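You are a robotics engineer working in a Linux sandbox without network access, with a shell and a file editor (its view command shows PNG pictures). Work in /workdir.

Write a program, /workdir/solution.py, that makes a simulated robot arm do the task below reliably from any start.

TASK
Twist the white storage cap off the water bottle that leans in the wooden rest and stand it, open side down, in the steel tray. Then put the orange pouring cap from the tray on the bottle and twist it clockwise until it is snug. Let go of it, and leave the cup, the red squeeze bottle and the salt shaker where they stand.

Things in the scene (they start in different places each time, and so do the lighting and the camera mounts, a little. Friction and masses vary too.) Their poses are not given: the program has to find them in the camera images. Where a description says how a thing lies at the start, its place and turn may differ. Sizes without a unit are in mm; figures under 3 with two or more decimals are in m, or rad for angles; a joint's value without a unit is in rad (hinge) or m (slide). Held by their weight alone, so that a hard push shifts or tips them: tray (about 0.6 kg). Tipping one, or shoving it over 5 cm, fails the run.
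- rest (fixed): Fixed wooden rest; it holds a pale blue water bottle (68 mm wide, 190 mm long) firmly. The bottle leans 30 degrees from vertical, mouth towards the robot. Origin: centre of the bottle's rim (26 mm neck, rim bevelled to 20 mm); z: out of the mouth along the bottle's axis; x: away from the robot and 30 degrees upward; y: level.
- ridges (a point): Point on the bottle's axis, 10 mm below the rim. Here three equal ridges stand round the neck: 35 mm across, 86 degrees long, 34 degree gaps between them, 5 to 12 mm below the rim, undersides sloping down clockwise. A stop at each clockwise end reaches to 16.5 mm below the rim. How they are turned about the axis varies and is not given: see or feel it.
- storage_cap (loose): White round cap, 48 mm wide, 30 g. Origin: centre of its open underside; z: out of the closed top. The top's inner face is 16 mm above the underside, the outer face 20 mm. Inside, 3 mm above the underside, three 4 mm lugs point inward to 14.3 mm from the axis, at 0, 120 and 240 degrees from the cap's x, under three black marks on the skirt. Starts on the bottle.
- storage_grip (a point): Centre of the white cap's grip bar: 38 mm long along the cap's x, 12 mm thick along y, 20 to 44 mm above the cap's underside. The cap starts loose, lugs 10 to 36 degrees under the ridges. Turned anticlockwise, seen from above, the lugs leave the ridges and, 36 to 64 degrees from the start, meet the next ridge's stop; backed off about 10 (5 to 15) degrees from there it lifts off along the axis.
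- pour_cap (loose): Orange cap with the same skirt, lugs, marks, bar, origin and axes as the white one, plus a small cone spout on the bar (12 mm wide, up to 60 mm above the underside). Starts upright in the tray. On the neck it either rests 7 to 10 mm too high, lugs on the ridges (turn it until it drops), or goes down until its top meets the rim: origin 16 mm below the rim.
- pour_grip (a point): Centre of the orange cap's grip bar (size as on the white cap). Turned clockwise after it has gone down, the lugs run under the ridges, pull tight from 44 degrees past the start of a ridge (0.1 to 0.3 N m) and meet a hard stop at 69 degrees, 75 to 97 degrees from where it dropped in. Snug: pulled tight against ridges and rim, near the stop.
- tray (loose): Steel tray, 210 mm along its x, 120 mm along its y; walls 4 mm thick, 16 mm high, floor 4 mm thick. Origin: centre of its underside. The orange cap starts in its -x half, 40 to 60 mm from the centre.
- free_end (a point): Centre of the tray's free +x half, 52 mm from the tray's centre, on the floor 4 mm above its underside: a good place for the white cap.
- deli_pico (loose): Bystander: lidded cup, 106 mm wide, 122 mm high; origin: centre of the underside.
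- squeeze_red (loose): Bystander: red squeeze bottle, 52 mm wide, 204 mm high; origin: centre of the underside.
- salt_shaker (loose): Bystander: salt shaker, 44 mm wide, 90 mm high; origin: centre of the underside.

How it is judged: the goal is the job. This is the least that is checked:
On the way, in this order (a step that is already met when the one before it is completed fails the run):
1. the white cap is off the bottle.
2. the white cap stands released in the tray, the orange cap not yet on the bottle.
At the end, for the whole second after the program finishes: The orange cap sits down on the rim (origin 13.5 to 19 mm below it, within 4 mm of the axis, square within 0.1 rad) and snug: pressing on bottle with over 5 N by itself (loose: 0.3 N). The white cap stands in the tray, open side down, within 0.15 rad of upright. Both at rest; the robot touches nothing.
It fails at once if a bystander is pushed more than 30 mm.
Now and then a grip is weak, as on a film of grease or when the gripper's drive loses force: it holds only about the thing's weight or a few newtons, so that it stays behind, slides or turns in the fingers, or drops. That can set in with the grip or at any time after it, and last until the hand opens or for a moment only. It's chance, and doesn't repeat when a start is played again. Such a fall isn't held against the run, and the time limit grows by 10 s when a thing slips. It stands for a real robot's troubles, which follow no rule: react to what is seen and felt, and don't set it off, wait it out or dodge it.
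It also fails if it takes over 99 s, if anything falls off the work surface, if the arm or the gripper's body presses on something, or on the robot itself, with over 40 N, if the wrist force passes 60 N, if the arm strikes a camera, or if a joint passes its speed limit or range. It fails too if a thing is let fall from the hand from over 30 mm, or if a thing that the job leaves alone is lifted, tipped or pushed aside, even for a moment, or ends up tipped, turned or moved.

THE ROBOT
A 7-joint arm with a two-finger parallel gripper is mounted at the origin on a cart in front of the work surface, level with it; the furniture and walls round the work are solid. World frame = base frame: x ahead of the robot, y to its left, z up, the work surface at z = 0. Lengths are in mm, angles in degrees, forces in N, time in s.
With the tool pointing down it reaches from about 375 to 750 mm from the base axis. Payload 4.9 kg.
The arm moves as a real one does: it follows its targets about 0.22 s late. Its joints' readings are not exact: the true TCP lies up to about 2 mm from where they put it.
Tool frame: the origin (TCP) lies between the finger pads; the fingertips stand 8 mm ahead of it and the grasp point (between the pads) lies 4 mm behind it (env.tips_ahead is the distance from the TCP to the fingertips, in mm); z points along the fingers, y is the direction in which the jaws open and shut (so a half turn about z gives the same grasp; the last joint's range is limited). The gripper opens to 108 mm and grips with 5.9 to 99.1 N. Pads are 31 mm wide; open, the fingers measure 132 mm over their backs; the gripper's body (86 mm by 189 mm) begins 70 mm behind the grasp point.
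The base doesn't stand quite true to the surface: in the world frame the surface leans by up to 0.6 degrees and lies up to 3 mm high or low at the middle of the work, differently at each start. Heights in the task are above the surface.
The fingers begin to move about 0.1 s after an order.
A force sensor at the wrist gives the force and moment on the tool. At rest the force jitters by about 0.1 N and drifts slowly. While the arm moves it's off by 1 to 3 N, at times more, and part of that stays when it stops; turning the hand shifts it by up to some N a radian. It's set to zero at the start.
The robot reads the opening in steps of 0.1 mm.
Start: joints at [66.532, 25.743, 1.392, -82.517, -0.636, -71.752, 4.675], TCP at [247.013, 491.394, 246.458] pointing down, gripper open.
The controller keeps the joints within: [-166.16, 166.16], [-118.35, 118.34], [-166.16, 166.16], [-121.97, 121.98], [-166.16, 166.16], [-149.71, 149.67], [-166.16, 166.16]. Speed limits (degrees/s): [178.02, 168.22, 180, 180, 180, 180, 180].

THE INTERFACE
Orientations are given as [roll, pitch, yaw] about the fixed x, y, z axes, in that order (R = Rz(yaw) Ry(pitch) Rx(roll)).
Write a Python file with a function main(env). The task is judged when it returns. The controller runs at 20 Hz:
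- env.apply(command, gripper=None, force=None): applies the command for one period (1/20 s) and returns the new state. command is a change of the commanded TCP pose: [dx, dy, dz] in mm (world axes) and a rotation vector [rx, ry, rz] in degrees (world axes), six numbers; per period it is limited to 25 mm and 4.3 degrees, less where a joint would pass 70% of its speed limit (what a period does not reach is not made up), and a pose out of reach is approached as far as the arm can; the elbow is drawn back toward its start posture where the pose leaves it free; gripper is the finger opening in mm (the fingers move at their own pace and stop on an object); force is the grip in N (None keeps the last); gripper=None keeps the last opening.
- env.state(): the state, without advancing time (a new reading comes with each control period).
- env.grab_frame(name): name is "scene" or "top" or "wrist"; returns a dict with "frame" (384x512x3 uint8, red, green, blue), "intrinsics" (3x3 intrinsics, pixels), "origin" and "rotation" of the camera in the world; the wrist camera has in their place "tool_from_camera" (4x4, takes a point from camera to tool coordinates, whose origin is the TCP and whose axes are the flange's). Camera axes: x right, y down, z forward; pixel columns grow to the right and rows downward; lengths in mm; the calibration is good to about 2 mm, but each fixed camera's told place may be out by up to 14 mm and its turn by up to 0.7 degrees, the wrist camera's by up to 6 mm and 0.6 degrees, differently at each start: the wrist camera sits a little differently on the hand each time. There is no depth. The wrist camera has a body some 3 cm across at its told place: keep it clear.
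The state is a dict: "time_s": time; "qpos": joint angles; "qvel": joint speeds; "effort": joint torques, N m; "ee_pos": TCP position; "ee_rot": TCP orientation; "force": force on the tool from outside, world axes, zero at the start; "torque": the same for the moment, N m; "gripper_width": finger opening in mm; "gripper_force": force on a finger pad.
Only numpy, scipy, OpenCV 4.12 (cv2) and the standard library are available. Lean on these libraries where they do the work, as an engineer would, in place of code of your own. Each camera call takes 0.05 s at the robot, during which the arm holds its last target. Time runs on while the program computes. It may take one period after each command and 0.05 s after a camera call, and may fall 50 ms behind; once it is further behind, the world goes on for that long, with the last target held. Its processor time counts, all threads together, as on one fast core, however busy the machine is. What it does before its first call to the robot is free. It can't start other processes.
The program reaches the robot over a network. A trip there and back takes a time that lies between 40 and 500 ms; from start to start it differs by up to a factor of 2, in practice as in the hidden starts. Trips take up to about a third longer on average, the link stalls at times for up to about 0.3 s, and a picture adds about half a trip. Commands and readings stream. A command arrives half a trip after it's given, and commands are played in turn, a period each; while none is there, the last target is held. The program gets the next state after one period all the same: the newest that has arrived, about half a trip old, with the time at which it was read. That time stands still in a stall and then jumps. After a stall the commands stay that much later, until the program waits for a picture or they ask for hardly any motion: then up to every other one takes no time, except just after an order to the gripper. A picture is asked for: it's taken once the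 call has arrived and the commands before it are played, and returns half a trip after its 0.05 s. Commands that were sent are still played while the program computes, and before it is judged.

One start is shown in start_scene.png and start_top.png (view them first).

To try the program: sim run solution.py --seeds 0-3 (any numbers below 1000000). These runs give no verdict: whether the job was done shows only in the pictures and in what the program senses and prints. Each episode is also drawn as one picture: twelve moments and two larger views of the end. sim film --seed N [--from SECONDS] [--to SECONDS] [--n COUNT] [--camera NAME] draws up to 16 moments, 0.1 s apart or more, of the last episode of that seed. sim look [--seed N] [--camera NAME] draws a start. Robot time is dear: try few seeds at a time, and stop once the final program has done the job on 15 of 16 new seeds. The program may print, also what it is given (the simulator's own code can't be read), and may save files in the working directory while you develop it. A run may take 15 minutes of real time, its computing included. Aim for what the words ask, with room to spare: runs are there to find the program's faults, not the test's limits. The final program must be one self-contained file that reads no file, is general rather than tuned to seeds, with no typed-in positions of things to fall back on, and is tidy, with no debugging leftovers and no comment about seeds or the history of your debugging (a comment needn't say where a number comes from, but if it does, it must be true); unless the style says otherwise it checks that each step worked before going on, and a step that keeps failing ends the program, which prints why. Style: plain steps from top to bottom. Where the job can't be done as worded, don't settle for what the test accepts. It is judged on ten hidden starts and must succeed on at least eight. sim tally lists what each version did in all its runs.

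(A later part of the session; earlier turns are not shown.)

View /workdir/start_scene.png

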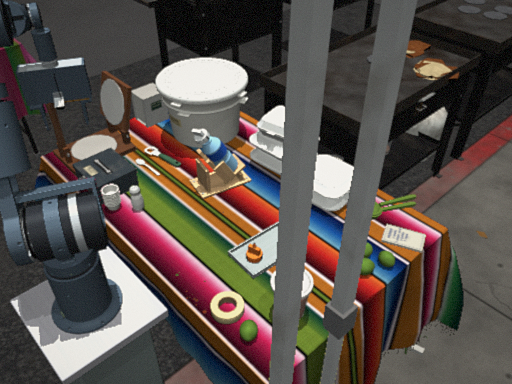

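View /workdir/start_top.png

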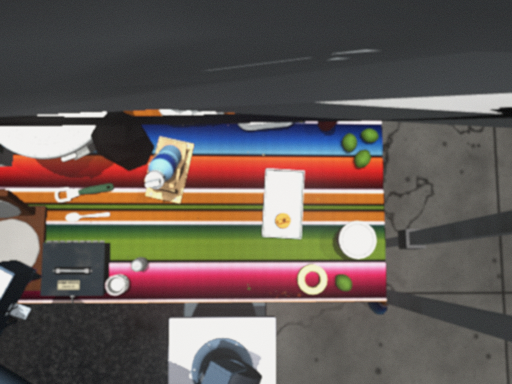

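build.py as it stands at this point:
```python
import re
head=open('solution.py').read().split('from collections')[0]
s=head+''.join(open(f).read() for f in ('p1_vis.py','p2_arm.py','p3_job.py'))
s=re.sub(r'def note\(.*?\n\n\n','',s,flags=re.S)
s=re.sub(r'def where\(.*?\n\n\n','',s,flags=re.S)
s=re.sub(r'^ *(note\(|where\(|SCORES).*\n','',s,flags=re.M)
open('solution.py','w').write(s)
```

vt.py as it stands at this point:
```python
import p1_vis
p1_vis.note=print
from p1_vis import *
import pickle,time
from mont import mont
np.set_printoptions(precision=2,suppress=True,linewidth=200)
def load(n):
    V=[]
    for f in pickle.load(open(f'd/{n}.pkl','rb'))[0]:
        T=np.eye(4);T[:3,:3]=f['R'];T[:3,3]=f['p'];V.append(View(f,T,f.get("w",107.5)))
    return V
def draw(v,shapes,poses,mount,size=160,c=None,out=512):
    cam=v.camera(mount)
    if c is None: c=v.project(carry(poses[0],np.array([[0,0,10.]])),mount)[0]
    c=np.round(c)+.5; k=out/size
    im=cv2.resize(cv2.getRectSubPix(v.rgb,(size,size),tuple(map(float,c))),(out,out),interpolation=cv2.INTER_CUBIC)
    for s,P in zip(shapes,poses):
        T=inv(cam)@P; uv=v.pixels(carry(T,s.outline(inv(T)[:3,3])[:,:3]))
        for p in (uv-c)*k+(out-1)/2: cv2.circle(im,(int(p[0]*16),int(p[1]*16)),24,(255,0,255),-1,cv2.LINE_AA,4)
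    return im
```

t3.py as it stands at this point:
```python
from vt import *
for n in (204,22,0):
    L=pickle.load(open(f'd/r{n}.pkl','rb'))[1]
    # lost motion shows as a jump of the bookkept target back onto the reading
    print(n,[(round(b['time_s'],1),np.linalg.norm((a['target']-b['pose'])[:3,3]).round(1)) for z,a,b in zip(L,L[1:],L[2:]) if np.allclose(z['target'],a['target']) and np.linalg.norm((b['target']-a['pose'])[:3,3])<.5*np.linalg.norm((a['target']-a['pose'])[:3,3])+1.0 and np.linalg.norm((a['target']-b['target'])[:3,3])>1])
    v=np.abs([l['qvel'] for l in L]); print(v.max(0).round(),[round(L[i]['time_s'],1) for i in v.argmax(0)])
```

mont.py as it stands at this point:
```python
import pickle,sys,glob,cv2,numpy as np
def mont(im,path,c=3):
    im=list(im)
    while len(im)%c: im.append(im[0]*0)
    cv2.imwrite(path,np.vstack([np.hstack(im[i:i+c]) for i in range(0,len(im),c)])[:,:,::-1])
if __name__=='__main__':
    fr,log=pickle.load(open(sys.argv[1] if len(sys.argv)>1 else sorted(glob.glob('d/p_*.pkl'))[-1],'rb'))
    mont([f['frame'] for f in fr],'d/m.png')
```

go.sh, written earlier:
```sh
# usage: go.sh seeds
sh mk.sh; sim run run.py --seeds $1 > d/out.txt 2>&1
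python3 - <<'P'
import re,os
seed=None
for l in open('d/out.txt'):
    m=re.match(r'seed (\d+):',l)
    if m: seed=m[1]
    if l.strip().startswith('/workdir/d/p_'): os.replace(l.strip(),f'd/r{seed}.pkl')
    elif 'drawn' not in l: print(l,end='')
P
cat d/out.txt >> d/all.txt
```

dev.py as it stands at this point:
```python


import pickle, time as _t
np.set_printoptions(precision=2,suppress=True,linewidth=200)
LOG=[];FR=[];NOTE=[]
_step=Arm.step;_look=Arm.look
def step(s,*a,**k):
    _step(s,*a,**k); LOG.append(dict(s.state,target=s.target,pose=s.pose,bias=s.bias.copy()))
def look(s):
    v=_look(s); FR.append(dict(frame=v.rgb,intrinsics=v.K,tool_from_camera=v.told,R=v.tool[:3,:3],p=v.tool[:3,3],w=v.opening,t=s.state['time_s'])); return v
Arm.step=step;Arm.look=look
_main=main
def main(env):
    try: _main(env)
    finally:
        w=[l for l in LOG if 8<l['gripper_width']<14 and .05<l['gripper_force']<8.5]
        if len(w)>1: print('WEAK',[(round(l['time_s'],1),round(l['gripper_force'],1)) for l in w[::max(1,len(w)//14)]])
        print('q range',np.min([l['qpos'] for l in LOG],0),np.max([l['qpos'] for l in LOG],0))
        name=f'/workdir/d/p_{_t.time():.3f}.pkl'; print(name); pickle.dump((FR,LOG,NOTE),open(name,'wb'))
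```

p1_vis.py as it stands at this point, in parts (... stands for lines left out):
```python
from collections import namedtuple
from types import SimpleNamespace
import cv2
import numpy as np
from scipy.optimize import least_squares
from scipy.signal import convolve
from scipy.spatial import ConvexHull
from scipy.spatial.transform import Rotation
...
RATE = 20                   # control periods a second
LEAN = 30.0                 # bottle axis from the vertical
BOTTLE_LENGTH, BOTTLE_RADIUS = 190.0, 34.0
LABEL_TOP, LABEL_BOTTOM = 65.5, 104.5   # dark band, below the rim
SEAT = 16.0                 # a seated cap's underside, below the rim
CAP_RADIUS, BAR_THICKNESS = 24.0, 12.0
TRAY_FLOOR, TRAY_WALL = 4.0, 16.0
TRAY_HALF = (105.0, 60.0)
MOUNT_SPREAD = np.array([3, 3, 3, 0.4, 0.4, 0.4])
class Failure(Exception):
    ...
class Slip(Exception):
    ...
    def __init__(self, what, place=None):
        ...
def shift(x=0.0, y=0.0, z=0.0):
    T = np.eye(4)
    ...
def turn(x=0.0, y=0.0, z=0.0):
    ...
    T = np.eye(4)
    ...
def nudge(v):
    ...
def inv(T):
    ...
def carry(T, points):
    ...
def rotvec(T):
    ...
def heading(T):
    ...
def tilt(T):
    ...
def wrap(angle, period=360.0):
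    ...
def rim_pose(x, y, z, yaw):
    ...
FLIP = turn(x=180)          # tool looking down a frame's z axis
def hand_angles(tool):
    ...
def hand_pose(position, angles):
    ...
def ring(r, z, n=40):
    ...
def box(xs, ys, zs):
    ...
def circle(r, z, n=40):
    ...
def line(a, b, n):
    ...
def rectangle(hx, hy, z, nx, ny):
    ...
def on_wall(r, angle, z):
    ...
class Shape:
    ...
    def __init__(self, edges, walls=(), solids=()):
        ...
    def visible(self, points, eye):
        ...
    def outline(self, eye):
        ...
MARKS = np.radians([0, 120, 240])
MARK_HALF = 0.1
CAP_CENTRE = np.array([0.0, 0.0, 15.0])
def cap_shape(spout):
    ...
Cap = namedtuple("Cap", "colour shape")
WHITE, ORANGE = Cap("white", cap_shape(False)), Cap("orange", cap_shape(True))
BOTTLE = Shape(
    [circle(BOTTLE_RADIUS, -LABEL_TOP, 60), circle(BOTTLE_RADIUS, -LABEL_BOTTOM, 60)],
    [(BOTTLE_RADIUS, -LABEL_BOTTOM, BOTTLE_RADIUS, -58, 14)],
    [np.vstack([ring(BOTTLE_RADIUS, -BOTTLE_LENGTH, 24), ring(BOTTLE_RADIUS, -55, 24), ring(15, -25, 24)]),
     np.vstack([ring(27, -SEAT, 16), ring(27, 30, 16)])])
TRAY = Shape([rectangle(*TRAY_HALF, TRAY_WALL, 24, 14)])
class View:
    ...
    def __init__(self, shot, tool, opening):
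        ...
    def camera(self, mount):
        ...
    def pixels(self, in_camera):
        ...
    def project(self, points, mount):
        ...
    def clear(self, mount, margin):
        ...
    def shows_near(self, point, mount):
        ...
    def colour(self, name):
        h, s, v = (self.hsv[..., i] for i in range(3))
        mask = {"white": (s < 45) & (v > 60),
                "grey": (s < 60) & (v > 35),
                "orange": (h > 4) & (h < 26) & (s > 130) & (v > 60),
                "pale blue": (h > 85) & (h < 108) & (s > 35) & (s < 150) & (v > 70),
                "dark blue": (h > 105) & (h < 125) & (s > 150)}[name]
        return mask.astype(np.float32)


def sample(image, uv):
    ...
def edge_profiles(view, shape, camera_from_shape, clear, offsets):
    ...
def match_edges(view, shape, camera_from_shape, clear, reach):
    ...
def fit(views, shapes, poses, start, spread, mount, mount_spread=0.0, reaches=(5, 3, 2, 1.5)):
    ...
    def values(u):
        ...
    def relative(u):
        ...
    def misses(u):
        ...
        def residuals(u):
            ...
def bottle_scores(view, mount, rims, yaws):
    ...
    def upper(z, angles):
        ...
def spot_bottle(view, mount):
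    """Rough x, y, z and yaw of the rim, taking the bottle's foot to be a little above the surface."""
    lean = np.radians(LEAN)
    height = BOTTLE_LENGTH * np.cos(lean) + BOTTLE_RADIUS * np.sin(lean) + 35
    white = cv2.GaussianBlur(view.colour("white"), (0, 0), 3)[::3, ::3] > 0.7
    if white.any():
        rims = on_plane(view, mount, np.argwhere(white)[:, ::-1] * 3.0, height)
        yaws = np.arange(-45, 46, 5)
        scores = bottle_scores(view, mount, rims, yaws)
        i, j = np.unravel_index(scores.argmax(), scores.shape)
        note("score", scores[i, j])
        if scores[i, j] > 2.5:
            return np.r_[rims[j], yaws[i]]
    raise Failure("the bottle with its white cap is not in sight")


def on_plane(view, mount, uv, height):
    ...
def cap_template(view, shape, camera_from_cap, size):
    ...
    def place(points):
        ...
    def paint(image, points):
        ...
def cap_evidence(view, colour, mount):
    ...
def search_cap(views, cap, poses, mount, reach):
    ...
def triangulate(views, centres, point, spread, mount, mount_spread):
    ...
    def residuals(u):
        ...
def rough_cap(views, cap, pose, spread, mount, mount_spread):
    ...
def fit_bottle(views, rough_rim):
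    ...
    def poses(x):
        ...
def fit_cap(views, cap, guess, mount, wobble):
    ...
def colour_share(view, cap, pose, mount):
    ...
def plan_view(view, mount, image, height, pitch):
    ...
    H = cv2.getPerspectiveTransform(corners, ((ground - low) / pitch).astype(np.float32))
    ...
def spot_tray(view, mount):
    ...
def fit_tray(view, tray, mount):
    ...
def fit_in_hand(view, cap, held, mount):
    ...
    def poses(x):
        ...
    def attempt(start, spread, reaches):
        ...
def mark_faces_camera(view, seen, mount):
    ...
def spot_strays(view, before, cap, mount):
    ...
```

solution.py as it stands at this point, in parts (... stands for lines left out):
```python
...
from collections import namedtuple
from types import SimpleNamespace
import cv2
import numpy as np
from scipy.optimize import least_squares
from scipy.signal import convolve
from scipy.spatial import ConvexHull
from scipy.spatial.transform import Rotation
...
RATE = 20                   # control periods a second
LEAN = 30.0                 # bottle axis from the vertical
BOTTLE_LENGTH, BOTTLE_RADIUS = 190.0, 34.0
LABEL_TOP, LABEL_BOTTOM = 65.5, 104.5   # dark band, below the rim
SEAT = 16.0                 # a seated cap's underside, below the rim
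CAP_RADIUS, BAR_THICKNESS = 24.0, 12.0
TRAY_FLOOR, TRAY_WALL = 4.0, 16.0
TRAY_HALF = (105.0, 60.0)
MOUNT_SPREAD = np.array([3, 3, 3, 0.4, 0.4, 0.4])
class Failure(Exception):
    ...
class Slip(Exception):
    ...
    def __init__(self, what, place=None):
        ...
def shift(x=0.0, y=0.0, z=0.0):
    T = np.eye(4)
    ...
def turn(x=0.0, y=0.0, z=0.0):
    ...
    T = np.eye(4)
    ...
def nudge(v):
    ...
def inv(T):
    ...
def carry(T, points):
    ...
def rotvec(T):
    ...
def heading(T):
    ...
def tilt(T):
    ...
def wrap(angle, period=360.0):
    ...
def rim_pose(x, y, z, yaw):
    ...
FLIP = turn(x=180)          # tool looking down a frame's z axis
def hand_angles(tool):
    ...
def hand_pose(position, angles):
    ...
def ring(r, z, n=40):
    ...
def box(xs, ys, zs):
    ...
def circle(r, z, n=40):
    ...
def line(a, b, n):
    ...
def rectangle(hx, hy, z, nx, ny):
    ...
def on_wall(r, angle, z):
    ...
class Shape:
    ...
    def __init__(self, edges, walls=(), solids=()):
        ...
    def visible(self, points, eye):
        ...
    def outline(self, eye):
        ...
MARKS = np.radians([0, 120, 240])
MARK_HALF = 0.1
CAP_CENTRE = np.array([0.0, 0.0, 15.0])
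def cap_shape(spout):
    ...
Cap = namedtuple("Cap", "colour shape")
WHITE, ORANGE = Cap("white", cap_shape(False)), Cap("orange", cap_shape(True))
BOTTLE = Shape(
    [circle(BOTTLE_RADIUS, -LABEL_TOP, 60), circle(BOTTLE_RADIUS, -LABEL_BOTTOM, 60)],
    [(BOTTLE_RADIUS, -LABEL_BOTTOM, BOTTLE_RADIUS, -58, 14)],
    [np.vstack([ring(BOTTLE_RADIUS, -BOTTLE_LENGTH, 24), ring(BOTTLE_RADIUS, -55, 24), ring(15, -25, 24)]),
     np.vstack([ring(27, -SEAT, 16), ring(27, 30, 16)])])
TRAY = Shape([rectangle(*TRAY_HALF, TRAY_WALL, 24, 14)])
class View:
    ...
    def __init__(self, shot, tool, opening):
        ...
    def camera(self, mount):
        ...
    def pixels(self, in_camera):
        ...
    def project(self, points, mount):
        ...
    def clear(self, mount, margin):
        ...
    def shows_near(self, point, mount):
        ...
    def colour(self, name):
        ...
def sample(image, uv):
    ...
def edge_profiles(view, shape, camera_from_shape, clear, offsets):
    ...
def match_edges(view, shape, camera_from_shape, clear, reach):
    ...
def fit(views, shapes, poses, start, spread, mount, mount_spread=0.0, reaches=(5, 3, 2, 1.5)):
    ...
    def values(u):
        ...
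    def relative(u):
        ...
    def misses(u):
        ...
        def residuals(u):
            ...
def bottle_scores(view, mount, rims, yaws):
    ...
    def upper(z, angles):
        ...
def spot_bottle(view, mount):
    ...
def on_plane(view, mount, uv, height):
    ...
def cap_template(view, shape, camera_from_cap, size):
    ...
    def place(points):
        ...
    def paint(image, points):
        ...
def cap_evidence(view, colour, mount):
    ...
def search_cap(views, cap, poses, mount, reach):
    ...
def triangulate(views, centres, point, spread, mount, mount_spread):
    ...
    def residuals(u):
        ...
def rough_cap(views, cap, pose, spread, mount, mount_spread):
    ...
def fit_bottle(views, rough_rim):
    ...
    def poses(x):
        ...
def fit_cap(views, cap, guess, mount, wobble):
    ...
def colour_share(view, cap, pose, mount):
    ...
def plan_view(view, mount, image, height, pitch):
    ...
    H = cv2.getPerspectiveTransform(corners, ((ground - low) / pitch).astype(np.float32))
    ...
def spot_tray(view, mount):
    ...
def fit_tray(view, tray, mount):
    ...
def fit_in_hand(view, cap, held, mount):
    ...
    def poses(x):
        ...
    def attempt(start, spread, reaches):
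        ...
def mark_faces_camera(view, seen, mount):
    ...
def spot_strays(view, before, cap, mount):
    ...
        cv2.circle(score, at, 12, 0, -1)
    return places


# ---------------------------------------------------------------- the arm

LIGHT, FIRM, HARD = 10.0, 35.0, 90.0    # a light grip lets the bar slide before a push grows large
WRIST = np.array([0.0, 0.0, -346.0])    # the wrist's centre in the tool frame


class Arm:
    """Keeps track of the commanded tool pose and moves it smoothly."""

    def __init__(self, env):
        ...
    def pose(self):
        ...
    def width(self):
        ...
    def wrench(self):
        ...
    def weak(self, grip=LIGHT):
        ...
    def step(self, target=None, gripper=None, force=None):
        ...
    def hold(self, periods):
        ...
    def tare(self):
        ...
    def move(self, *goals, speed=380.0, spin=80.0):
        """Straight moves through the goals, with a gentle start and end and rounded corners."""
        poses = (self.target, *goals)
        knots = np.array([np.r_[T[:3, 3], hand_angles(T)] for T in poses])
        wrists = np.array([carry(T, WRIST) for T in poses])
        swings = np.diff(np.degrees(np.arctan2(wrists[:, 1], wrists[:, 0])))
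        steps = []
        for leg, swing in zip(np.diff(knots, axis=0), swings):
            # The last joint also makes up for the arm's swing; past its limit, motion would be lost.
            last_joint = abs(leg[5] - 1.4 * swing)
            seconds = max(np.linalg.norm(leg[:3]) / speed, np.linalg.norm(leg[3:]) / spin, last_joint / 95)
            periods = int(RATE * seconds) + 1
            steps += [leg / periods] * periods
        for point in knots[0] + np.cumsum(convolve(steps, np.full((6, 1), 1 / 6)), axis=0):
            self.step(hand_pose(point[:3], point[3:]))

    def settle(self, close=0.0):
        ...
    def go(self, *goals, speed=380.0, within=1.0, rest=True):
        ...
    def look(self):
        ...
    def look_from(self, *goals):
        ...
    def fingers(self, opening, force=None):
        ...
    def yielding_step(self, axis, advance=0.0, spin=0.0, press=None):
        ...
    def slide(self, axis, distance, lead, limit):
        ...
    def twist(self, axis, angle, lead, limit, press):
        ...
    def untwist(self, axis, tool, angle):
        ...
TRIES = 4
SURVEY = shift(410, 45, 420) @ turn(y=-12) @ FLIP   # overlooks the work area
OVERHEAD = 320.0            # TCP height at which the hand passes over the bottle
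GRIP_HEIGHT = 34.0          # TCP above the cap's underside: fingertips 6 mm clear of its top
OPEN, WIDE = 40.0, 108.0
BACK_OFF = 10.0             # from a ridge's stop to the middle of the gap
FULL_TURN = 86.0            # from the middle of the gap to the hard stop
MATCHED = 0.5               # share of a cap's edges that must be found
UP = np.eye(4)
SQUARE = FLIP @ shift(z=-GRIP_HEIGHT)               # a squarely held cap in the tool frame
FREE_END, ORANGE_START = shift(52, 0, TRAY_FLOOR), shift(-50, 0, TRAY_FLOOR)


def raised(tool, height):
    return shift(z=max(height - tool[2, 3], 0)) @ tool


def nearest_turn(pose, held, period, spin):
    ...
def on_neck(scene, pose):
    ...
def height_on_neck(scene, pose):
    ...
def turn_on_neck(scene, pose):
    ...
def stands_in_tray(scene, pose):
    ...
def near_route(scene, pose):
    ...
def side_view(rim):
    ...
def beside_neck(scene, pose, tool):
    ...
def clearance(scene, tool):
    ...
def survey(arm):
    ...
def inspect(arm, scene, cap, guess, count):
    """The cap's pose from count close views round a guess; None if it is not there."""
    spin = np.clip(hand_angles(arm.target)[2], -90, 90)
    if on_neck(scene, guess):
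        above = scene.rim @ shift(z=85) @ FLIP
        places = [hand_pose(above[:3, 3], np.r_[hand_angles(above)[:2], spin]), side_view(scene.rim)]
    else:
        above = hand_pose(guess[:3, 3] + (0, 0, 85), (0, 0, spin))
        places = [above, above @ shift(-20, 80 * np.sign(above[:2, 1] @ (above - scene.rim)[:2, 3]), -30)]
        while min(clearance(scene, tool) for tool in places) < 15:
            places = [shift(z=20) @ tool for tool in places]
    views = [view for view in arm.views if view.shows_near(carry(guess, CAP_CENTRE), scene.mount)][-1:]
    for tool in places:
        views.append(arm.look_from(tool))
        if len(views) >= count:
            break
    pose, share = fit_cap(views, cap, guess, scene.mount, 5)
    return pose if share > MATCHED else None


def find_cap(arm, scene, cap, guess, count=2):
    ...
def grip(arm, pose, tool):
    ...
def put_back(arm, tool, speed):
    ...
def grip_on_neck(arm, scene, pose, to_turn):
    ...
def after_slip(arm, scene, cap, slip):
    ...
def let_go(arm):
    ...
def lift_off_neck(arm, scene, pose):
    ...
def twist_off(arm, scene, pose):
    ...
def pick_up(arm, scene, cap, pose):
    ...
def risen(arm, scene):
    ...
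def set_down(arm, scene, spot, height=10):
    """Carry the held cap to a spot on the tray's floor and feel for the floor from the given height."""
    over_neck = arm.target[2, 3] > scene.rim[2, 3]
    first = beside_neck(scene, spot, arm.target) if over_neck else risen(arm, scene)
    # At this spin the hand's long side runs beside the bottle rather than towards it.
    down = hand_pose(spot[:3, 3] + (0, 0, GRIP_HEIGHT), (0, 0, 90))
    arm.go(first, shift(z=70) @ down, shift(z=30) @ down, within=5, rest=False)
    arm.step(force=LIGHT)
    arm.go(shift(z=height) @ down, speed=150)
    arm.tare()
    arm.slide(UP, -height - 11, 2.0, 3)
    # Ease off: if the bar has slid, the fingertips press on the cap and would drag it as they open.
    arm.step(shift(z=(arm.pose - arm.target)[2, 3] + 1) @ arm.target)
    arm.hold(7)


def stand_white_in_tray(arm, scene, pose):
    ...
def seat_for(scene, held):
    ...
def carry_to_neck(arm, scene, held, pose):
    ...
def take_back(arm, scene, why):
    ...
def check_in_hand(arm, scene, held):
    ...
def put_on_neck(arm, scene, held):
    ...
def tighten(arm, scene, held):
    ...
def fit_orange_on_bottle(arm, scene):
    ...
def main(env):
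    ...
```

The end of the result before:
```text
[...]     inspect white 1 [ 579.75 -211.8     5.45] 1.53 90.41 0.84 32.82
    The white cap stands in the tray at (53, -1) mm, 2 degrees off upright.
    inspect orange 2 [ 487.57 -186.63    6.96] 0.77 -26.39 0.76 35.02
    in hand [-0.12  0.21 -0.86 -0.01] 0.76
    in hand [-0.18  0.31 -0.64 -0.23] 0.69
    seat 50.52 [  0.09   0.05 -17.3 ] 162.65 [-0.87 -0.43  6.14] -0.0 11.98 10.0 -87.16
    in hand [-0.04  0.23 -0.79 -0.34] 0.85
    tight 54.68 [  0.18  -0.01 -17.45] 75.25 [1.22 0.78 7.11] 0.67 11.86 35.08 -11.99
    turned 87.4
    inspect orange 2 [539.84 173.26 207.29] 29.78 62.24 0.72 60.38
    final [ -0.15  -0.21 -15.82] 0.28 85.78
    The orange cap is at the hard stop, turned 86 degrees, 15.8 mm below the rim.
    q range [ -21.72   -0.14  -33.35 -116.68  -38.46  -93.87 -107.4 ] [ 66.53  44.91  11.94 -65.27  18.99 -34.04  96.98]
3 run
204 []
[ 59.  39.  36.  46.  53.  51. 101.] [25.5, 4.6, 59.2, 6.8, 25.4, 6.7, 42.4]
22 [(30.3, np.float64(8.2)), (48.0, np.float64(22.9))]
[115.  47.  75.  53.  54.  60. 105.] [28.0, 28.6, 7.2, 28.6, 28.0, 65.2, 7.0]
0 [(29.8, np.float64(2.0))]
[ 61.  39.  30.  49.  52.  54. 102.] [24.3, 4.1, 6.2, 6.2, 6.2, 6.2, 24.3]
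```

```bash
cd /workdir; python3 - <<'E'
s=open('p2_arm.py').read()
s=s.replace('''        steps = []
        for leg, swing in zip(np.diff(knots, axis=0), swings):
''','''        cramped = np.linalg.norm(wrists - SHOULDER, axis=1) < 420
        steps = []
        for leg, swing, slow in zip(np.diff(knots, axis=0), swings, cramped[:-1] | cramped[1:]):
            # With the elbow fully bent, the controller needs time to swing it aside.
            pace = min(speed, 130) if slow else speed
''').replace("np.linalg.norm(leg[:3]) / speed,","np.linalg.norm(leg[:3]) / pace,")
s=s.replace("WRIST = np","SHOULDER = np.array([0.0, 0.0, 293.0])\nWRIST = np")
open('p2_arm.py','w').write(s)
E
python3 build.py; sim run solution.py --seeds 300-307 | grep -v -e "printed:" -e drawn
```

```text
seed 300: ran (63.44 s, 3.01 s of it while the program computed)
  peaks (forces smoothed over 0.04 s; joint_speed as a share of its limit): {'wrist_N': 20.82, 'joint_speed': 0.65}
    The white cap stands in the tray at (52, -0) mm, 1 degrees off upright.
    The orange cap is at the hard stop, turned 86 degrees, 16.8 mm below the rim.
seed 301: ran (4.95 s)
  peaks (forces smoothed over 0.04 s; joint_speed as a share of its limit): {'wrist_N': 1.87, 'joint_speed': 0.26}
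    Stopped: the bottle with its white cap is not in sight.
seed 302: ran (57.08 s, 3.23 s of it while the program computed)
  peaks (forces smoothed over 0.04 s; joint_speed as a share of its limit): {'wrist_N': 25.02, 'joint_speed': 0.64}
    The white cap stands in the tray at (52, -1) mm, 1 degrees off upright.
    The orange cap is at the hard stop, turned 86 degrees, 17.3 mm below the rim.
seed 303: ran (63.12 s, 3.96 s of it while the program computed)
  peaks (forces smoothed over 0.04 s; joint_speed as a share of its limit): {'wrist_N': 20.43, 'joint_speed': 0.61}
    The white cap stands in the tray at (52, -1) mm, 1 degrees off upright.
    The orange cap is at the hard stop, turned 86 degrees, 15.0 mm below the rim.
seed 304: ran (63.61 s, 3.02 s of it while the program computed)
  peaks (forces smoothed over 0.04 s; joint_speed as a share of its limit): {'wrist_N': 19.79, 'joint_speed': 0.54}
    The white cap stands in the tray at (52, -0) mm, 1 degrees off upright.
    The orange cap is at the hard stop, turned 86 degrees, 15.5 mm below the rim.
seed 305: ran (81.54 s, 3.9 s of it while the program computed)
  peaks (forces smoothed over 0.04 s; joint_speed as a share of its limit): {'wrist_N': 20.87, 'joint_speed': 0.66}
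    17.2 s: the grip is weak, gripping again.
    The white cap stands in the tray at (52, -1) mm, 1 degrees off upright.
    55.4 s, orange cap: the grip is too weak to turn the cap.
    66.5 s: the grip is weak, gripping again.
    The orange cap is at the hard stop, turned 86 degrees, 16.7 mm below the rim.
seed 306: ran (60.02 s, 3.67 s of it while the program computed)
  peaks (forces smoothed over 0.04 s; joint_speed as a share of its limit): {'wrist_N': 13.67, 'joint_speed': 0.54}
    The white cap stands in the tray at (53, -2) mm, 1 degrees off upright.
    The orange cap is at the hard stop, turned 86 degrees, 19.0 mm below the rim.
seed 307: ran (64.58 s, 3.27 s of it while the program computed)
  peaks (forces smoothed over 0.04 s; joint_speed as a share of its limit): {'wrist_N': 23.02, 'joint_speed': 0.47}
    The white cap stands in the tray at (52, -1) mm, 1 degrees off upright.
    The orange cap is at the hard stop, turned 86 degrees, 16.2 mm below the rim.
8 run
```

```bash
cd /workdir; ls -t pics | grep _301 | head -1; cp pics/$(ls -t pics | grep _301 | head -1) d/m.png;  cp pics/$(ls -t pics | grep _306 | head -1) d/m2.png
```

View /workdir/d/m.png

View /workdir/d/m2.png

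```text
film_64_301.png
```

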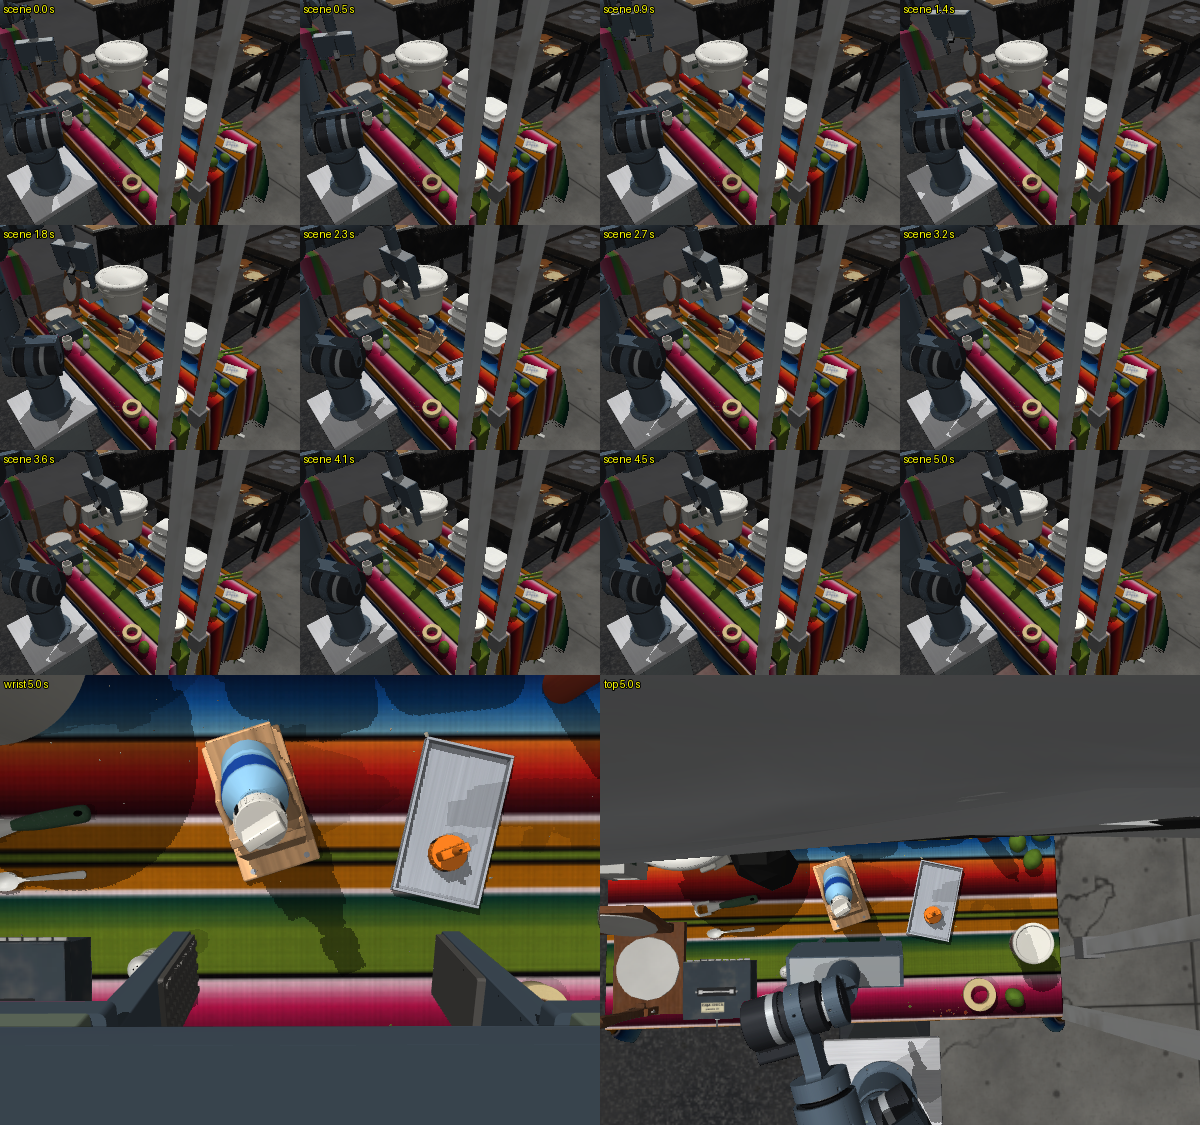

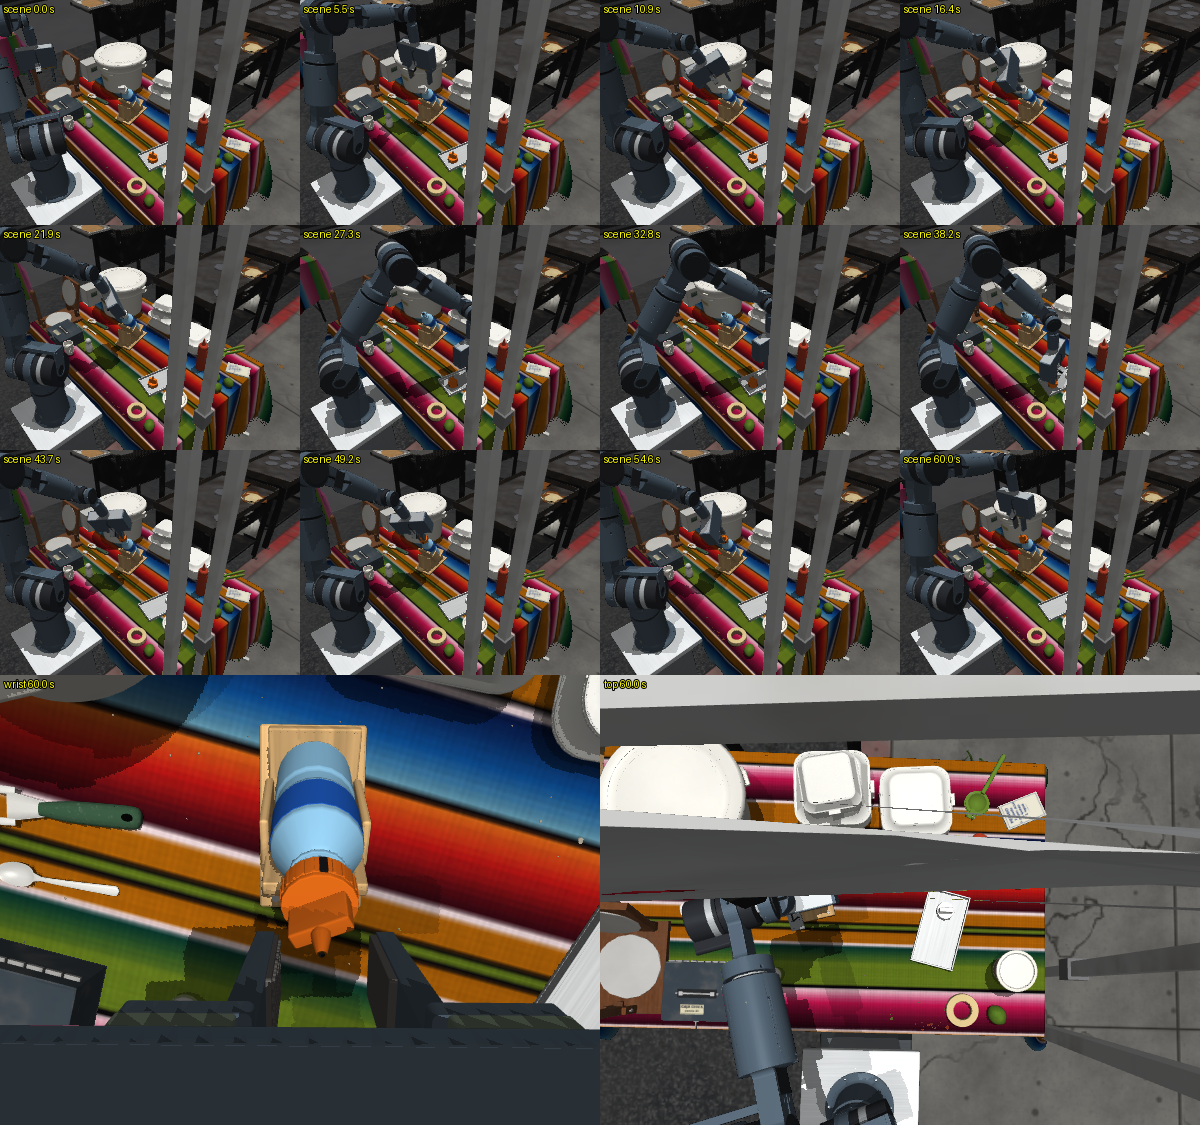

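```bash
cd /workdir; cat > surv.py <<'E'


def main(env):
    arm=Arm(env)
    v=arm.look_from(raised(arm.target, SURVEY[2, 3]), SURVEY)
    arm.look_from(side_view(rim_pose(490,85,216,18)))
    name=f'/workdir/d/p_{_t.time():.3f}.pkl'; print(name); pickle.dump((FR,LOG,NOTE),open(name,'wb'))
E
HOOK=surv.py sh go.sh 301
cat > t3.py <<'E'
from vt import *
import glob
V=load('r301'); v=V[0]
ims=[cv2.resize(x[20:200,130:310],(500,500)) for x in (v.rgb,(np.dstack([v.colour('white'),v.colour('pale blue'),v.colour('dark blue')])*255).astype(np.uint8),v.hsv)]
mont(ims,'d/m.png')
for p in ((110,218),(75,215),(62,212),(130,222)): print(v.rgb[p],v.hsv[p])
p1_vis.note=lambda *a:print(*a,end=' ')
for f in sorted(glob.glob('d/r*.pkl')):
    print(f,end=' ')
    try: print(spot_bottle(load(f[2:-4])[0],np.zeros(6)))
    except Failure: print('FAIL')
E
python3 t3.py
for s in $(seq 400 423); do sim look --seed $s --camera scene; done | sed 's/picture: //' > d/looks.txt
python3 -c "
import cv2
from mont import mont
mont([cv2.imread(f.strip())[130:330,190:446,::-1] for f in open('d/looks.txt')],'d/m2.png',6)"
```

View /workdir/d/m.png

View /workdir/d/m2.png

```text
seed 301: ran (7.18 s)
  peaks (forces smoothed over 0.04 s; joint_speed as a share of its limit): {'wrist_N': 1.87, 'joint_speed': 0.26}
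  printed:
1 run
[248 245 247] [165   2 248]
[153 203 246] [105  98 245]
[191 237 252] [ 97  60 252]
[254 254 254] [  0   0 254]
d/r0.pkl score 3.5066767 [527.14 179.29 216.54 -20.  ]
d/r1.pkl score 3.227604 [523.88 199.45 216.54  20.  ]
d/r10.pkl score 3.4695337 [508.14  94.03 216.54 -10.  ]
d/r11.pkl score 3.6514695 [455.67 196.38 216.54 -20.  ]
d/r12.pkl score 3.848085 [461.74 217.91 216.54 -15.  ]
d/r13.pkl score 3.2660325 [527.32 136.6  216.54 -10.  ]
d/r14.pkl score 2.9051282 [499.59 176.42 216.54  15.  ]
d/r15.pkl score 3.3670382 [502.86 158.1  216.54 -15.  ]
d/r16.pkl score 3.2306836 [536.29 130.19 216.54  -5.  ]
d/r17.pkl score 3.2643979 [524.28 130.55 216.54  -5.  ]
d/r18.pkl score 3.7193298 [472.37 207.74 216.54 -20.  ]
d/r19.pkl score 3.6733713 [512.23 247.14 216.54 -25.  ]
d/r20.pkl score 3.0115967 [536.22 108.95 216.54   5.  ]
d/r204.pkl score 3.5279846 [530.29 243.44 216.54 -20.  ]
d/r21.pkl score 3.3876543 [509.2  124.47 216.54 -15.  ]
d/r22.pkl score 3.46356 [463.01  84.6  216.54   5.  ]
d/r23.pkl score 3.5368013 [533.37 200.81 216.54 -20.  ]
d/r3.pkl score 3.4791625 [518.03 152.8  216.54   0.  ]
d/r301.pkl score 2.4090533 FAIL
d/r4.pkl score 3.5680282 [549.96 143.65 216.54 -20.  ]
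d/r5.pkl score 3.571705 [515.32 161.71 216.54 -10.  ]
d/r6.pkl score 3.6961455 [497.79 185.44 216.54 -10.  ]
d/r7.pkl score 3.8819377 [467.89 239.43 216.54 -15.  ]
d/r8.pkl score 3.4895256 [503.48 232.02 216.54   5.  ]
d/r9.pkl score 3.1953669 [506.51 185.34 216.54   5.  ]
```

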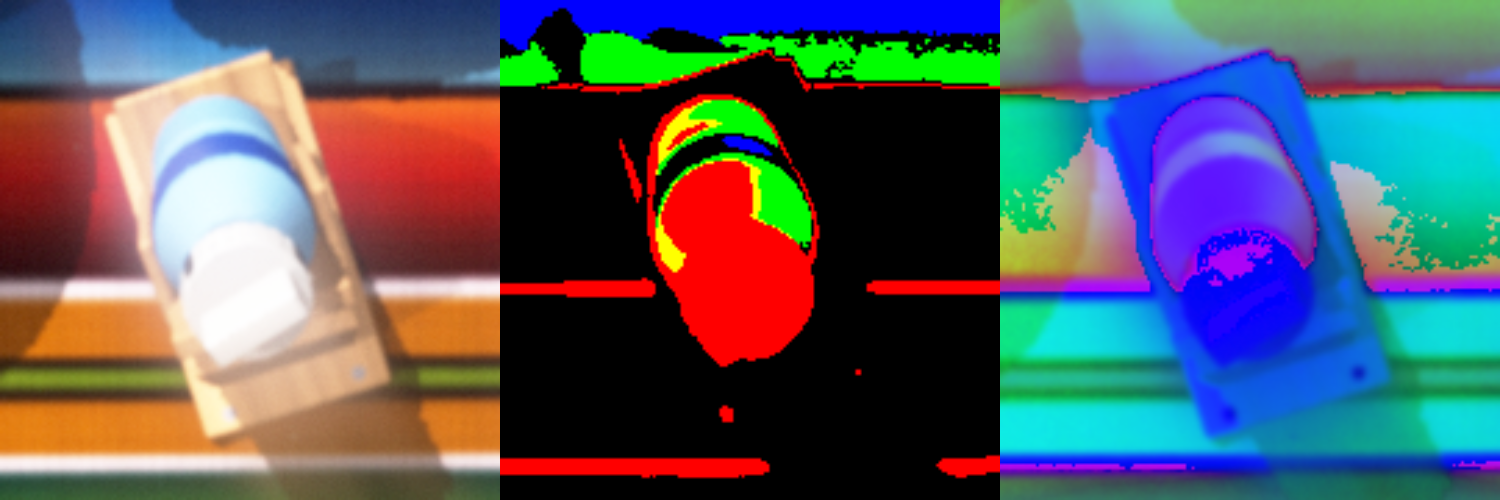

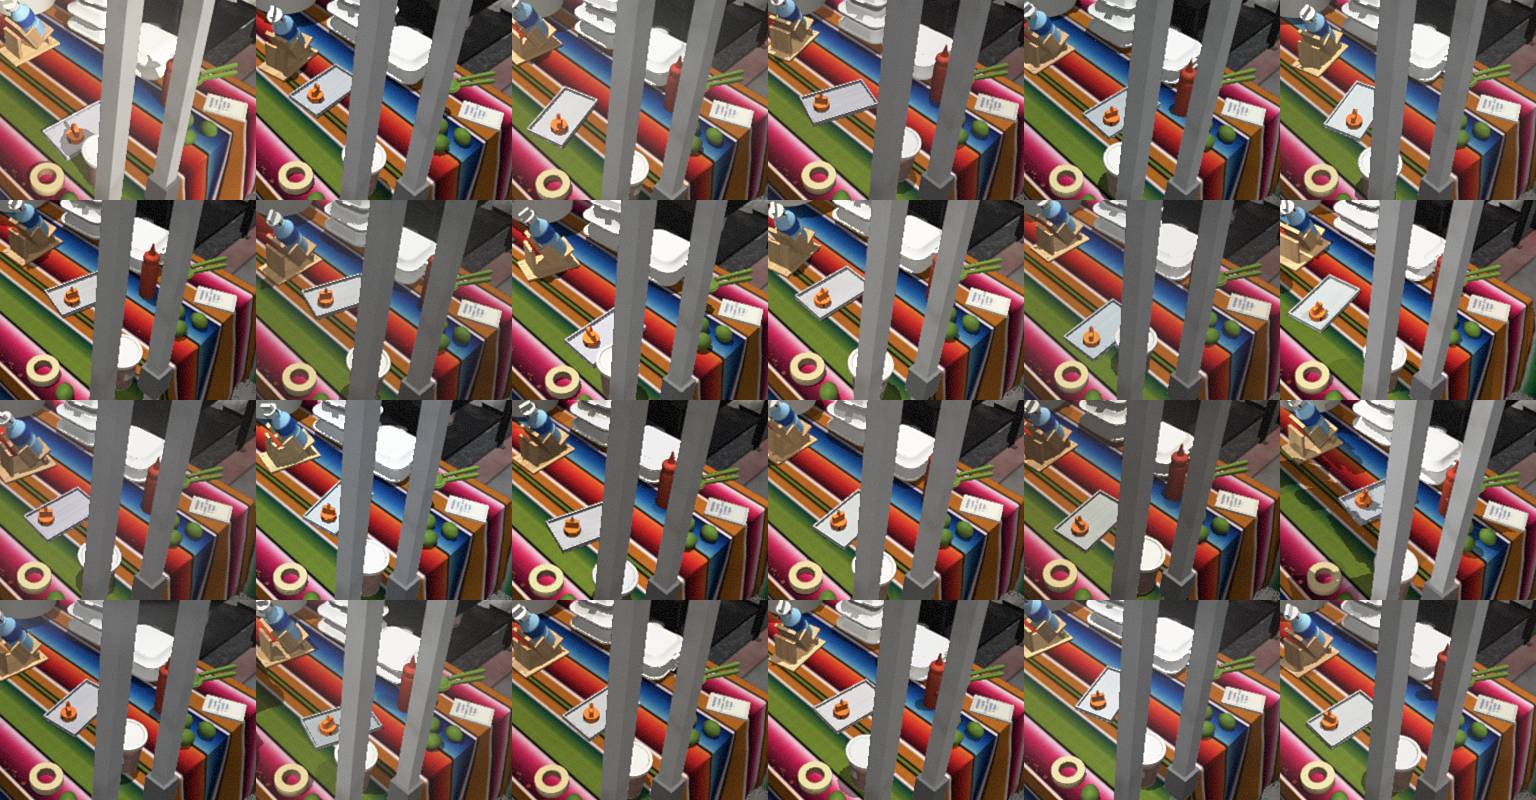

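```bash
cd /workdir; python3 - <<'E'
s=open('p1_vis.py').read()
a=s.index('        mask = {"white"');b=s.index("        return mask.astype")
s=s[:a]+'''        # Glare drains the saturation, so the blues go mostly by hue.
        cyan = (h > 83) & (h < 108)
        mask = {"white": (s < np.where(cyan, 25, 45)) & (v > 60),
                "grey": (s < 60) & (v > 35),
                "orange": (h > 4) & (h < 26) & (s > 115) & (v > 60),
                "pale blue": cyan & (s > 18) & (s < 150) & (v > 70),
                "dark blue": (h > 105) & (h < 125) & (s > 70)}[name]
'''+s[b:]
s=s.replace("scores[i, j] > 2.5","scores[i, j] > 2.0")
open('p1_vis.py','w').write(s)
E
cat > t3.py <<'E'
from vt import *
import glob
from scipy.spatial.transform import Rotation as R
Rc=R.from_euler('xyz',[-129.219,0.584,-42.28],degrees=True).as_matrix(); o=np.array([-182.159,-885.699,1051.425])
def g(u,v,z=0):
    r=Rc@np.array([(u+190-255.2)/485.5,(v+130-186.3)/485.5,1]); return (o+r*(z-o[2])/r[2])[:2]
print('squeeze tops',g(153,43,204),g(165,57,204),g(177,45,204),g(166,60,204),g(155,44,204),g(153,55,204),'cup',g(131,135,122),g(110,155,122),g(99,157,122),g(112,140,122),g(90,150,122),'foam',g(100,65,70),g(140,80,70))
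out=[]
p1_vis.note=lambda *a:out.append(a)
for f in sorted(glob.glob('d/r*.pkl')):
    V=load(f[2:-4]); out.clear(); b=spot_bottle(V[0],np.zeros(6))
    if len(V)<4: print(f,out,b); continue
    rim,cap,m=fit_bottle(V[:4],b); s=SCORES[-1]; i=s.argmax(); d=np.abs(wrap((np.arange(len(s))-i)*6))
    t=spot_tray(V[0],m)
    print(f,round(out[0][1],2),out[2][1],out[2][3],round(s[i]-s[d>25].max()),round(colour_share(V[3],WHITE,cap,m),2),round(out[3][1],2),(t@shift(52))[:2,3])
E
OMP_NUM_THREADS=1 python3 t3.py
```

```text
squeeze tops [ 733.25 -237.84] [ 708.51 -300.83] [ 775.59 -290.04] [ 700.32 -310.83] [ 733.79 -244.7 ] [ 691.23 -272.79] cup [ 487.24 -382.08] [ 402.1  -390.31] [ 378.21 -376.54] [ 440.15 -360.92] [ 377.44 -346.41] foam [670.11 -95.2 ] [ 708.28 -226.22]
d/r0.pkl 3.54 [532.43 175.63 221.05 -16.3   -0.06  -1.21  -0.25 -10.45] [0.92 0.8 ] 686 1.0 0.94 [ 577.81 -206.41]
d/r1.pkl 3.31 [529.93 199.77 216.31  18.01  -0.04  -2.11  -0.87 -33.13] [0.89 0.83] 697 1.0 0.9 [578.49 -80.84]
d/r10.pkl 3.55 [513.55  91.78 219.06 -10.97  -0.14  -0.83   0.43  10.72] [0.97 0.83] 667 1.0 0.88 [ 555.79 -154.13]
d/r11.pkl 3.86 [461.95 204.84 213.65 -17.45  -0.4   -3.15  -0.6  -64.44] [0.84 0.73] 1151 1.0 0.84 [ 526.32 -201.33]
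d/r12.pkl 3.88 [461.   217.44 217.84 -10.48  -0.63  -3.32   0.29 -66.35] [0.85 0.77] 1082 1.0 0.82 [ 524.07 -220.39]
d/r13.pkl 3.37 [528.67 143.18 217.87  -7.98  -0.47  -2.68   0.12 -71.12] [0.86 0.75] 978 1.0 0.95 [ 565.35 -170.28]
d/r14.pkl 3.24 [507.07 179.55 214.95  14.59  -0.36  -1.67   0.01  -9.01] [0.87 0.8 ] 628 1.0 0.91 [ 547.89 -164.43]
d/r15.pkl 3.48 [507.33 152.74 217.75 -15.08  -0.49  -2.03  -1.04 -31.08] [0.88 0.81] 489 1.0 0.99 [552.81 -94.91]
d/r16.pkl 3.32 [543.86 132.69 218.53  -4.25  -0.56  -1.82   0.83  23.86] [0.78 0.76] 640 1.0 0.87 [573.93 -99.97]
d/r17.pkl 3.32 [521.46 131.6  220.46  -2.77  -0.26  -1.72  -0.01  -8.92] [0.89 0.86] 647 1.0 1.0 [ 560.6  -111.36]
d/r18.pkl 3.77 [476.08 206.13 218.99 -13.82  -0.49  -1.39   0.04  -8.87] [0.87 0.8 ] 807 1.0 0.99 [ 539.77 -168.08]
d/r19.pkl 3.7 [511.71 242.58 218.86 -13.97  -0.54  -1.66   0.06 -22.2 ] [0.83 0.83] 840 1.0 1.0 [ 559.05 -184.22]
d/r20.pkl 3.21 [540.32 112.89 216.5    2.55  -0.43  -1.88   0.51  26.09] [0.93 0.72] 754 1.0 0.81 [ 530.81 -186.85]
d/r204.pkl 3.57 [535.51 238.32 219.68  -7.42  -0.27  -2.3    0.44 -57.34] [0.85 0.81] 686 1.0 0.9 [ 507.24 -186.37]
d/r21.pkl 3.42 [509.25 128.07 218.73 -14.41  -0.27  -2.78   0.5  -62.57] [0.9  0.79] 906 0.92 0.9 [ 579.65 -242.68]
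d/r22.pkl 3.56 [467.35  85.1  213.87   7.16  -0.18  -1.59  -0.15   3.82] [0.85 0.83] 842 1.0 0.92 [ 592.76 -218.31]
d/r23.pkl 3.64 [536.51 201.78 219.61 -13.83  -0.5   -2.91  -0.18 -58.46] [0.92 0.75] 764 1.0 0.97 [ 566.64 -209.46]
d/r3.pkl 3.52 [522.28 151.72 215.45   5.13  -0.76  -3.33   0.53 -62.53] [0.88 0.77] 856 1.0 0.96 [ 603.22 -109.84]
d/r301.pkl [('score', np.float32(3.2010908))] [499.87  84.49 216.54  20.  ]
d/r4.pkl 3.61 [551.19 139.82 219.29 -13.53  -0.44  -2.54   0.73 -61.71] [0.83 0.8 ] 935 1.0 0.93 [535.14 -70.7 ]
d/r5.pkl 3.62 [513.16 165.21 218.69  -5.09  -0.35  -2.37   1.18 -82.9 ] [0.84 0.78] 936 1.0 1.0 [564.38 -90.12]
d/r6.pkl 3.73 [500.93 185.29 221.07  -3.92  -0.09  -1.86  -0.88 -32.52] [0.86 0.82] 707 1.0 0.93 [581.65 -52.17]
d/r7.pkl 3.91 [471.72 236.47 221.57  -7.75  -0.37  -1.3    0.17   5.72] [0.86 0.8 ] 1018 1.0 0.91 [ 528.33 -115.12]
d/r8.pkl 3.53 [509.06 235.29 215.96  11.75  -0.25  -3.09  -1.03 -40.76] [0.79 0.83] 769 1.0 1.0 [ 615.97 -236.73]
d/r9.pkl 3.47 [507.46 187.89 214.97  11.83  -0.13  -1.44   0.29  13.34] [0.76 0.83] 741 1.0 0.84 [ 508.18 -122.57]
```

```bash
cd /workdir; python3 - <<'E'
s=open('p3_job.py').read()
s=s.replace("FREE_END, ORANGE_START = shift(52, 0, TRAY_FLOOR), shift(-50, 0, TRAY_FLOOR)\n","""ORANGE_START = shift(-50, 0, TRAY_FLOOR)            # in the tray's frame
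WHITE_SPOT = shift(32, 0, TRAY_FLOOR)               # in its free half, not far out
""").replace("FREE_END","WHITE_SPOT").replace("free_end","spot")
s=s.replace('''    # At this spin the hand's long side runs beside the bottle rather than towards it.
    down = hand_pose(spot[:3, 3] + (0, 0, GRIP_HEIGHT), (0, 0, 90))
''','''    # With its long side along the tray, the hand hardly reaches over the tray's edge.
    down = nearest_turn(spot @ turn(z=90), SQUARE, 180, 60) @ inv(SQUARE)
''')
s=s.replace("spin = np.clip(hand_angles(arm.target)[2], -90, 90)","spin = np.clip(hand_angles(arm.target)[2], -90, 115)")
open('p3_job.py','w').write(s)
E
python3 build.py; sim run solution.py --seeds 301,500-506 | grep -v -e "printed:" -e drawn
```

```text
seed 301: ran (87.36 s, 3.94 s of it while the program computed)
  peaks (forces smoothed over 0.04 s; joint_speed as a share of its limit): {'wrist_N': 20.04, 'joint_speed': 0.45}
    The white cap stands in the tray at (18, 0) mm, 2 degrees off upright.
    56.1 s, orange cap: the cap slid in the fingers.
    The orange cap is at the hard stop, turned 86 degrees, 16.2 mm below the rim.
seed 500: ran (60.84 s, 2.74 s of it while the program computed)
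  peaks (forces smoothed over 0.04 s; joint_speed as a share of its limit): {'wrist_N': 22.32, 'joint_speed': 0.6}
    The white cap stands in the tray at (32, 0) mm, 1 degrees off upright.
    The orange cap is at the hard stop, turned 86 degrees, 15.9 mm below the rim.
seed 501: ran (99.37 s, 4.95 s of it while the program computed)
  peaks (forces smoothed over 0.04 s; joint_speed as a share of its limit): {'wrist_N': 17.89, 'joint_speed': 0.62}
    16.9 s, white cap: the grip is too weak to turn the cap.
    The white cap stands in the tray at (32, -1) mm, 1 degrees off upright.
    63.5 s, orange cap: the grip is too weak to lift the cap.
    76.0 s, orange cap: the grip is too weak to turn the cap.
    The orange cap is at the hard stop, turned 86 degrees, 17.3 mm below the rim.
seed 502: ran (72.08 s, 3.62 s of it while the program computed)
  peaks (forces smoothed over 0.04 s; joint_speed as a share of its limit): {'wrist_N': 22.22, 'joint_speed': 0.61}
    22.4 s, white cap: the grip is too weak to lift the cap.
    The white cap stands in the tray at (32, -1) mm, 0 degrees off upright.
    The orange cap is at the hard stop, turned 85 degrees, 16.1 mm below the rim.
seed 503: ran (60.44 s, 2.99 s of it while the program computed)
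  peaks (forces smoothed over 0.04 s; joint_speed as a share of its limit): {'wrist_N': 22.75, 'joint_speed': 0.6}
    The white cap stands in the tray at (31, -0) mm, 2 degrees off upright.
    The orange cap is at the hard stop, turned 86 degrees, 17.1 mm below the rim.
seed 504: ran (62.01 s, 4.06 s of it while the program computed)
  peaks (forces smoothed over 0.04 s; joint_speed as a share of its limit): {'wrist_N': 23.67, 'joint_speed': 0.47}
    The white cap stands in the tray at (31, -1) mm, 1 degrees off upright.
    The orange cap is at the hard stop, turned 85 degrees, 17.1 mm below the rim.
seed 505: ran (55.92 s, 2.96 s of it while the program computed)
  peaks (forces smoothed over 0.04 s; joint_speed as a share of its limit): {'wrist_N': 23.13, 'joint_speed': 0.57}
    The white cap stands in the tray at (32, -1) mm, 1 degrees off upright.
    The orange cap is at the hard stop, turned 86 degrees, 16.3 mm below the rim.
seed 506: ran (60.75 s, 2.66 s of it while the program computed)
  peaks (forces smoothed over 0.04 s; joint_speed as a share of its limit): {'wrist_N': 25.56, 'joint_speed': 0.56}
    The white cap stands in the tray at (31, -1) mm, 0 degrees off upright.
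    The orange cap is at the hard stop, turned 85 degrees, 17.0 mm below the rim.
8 run
```

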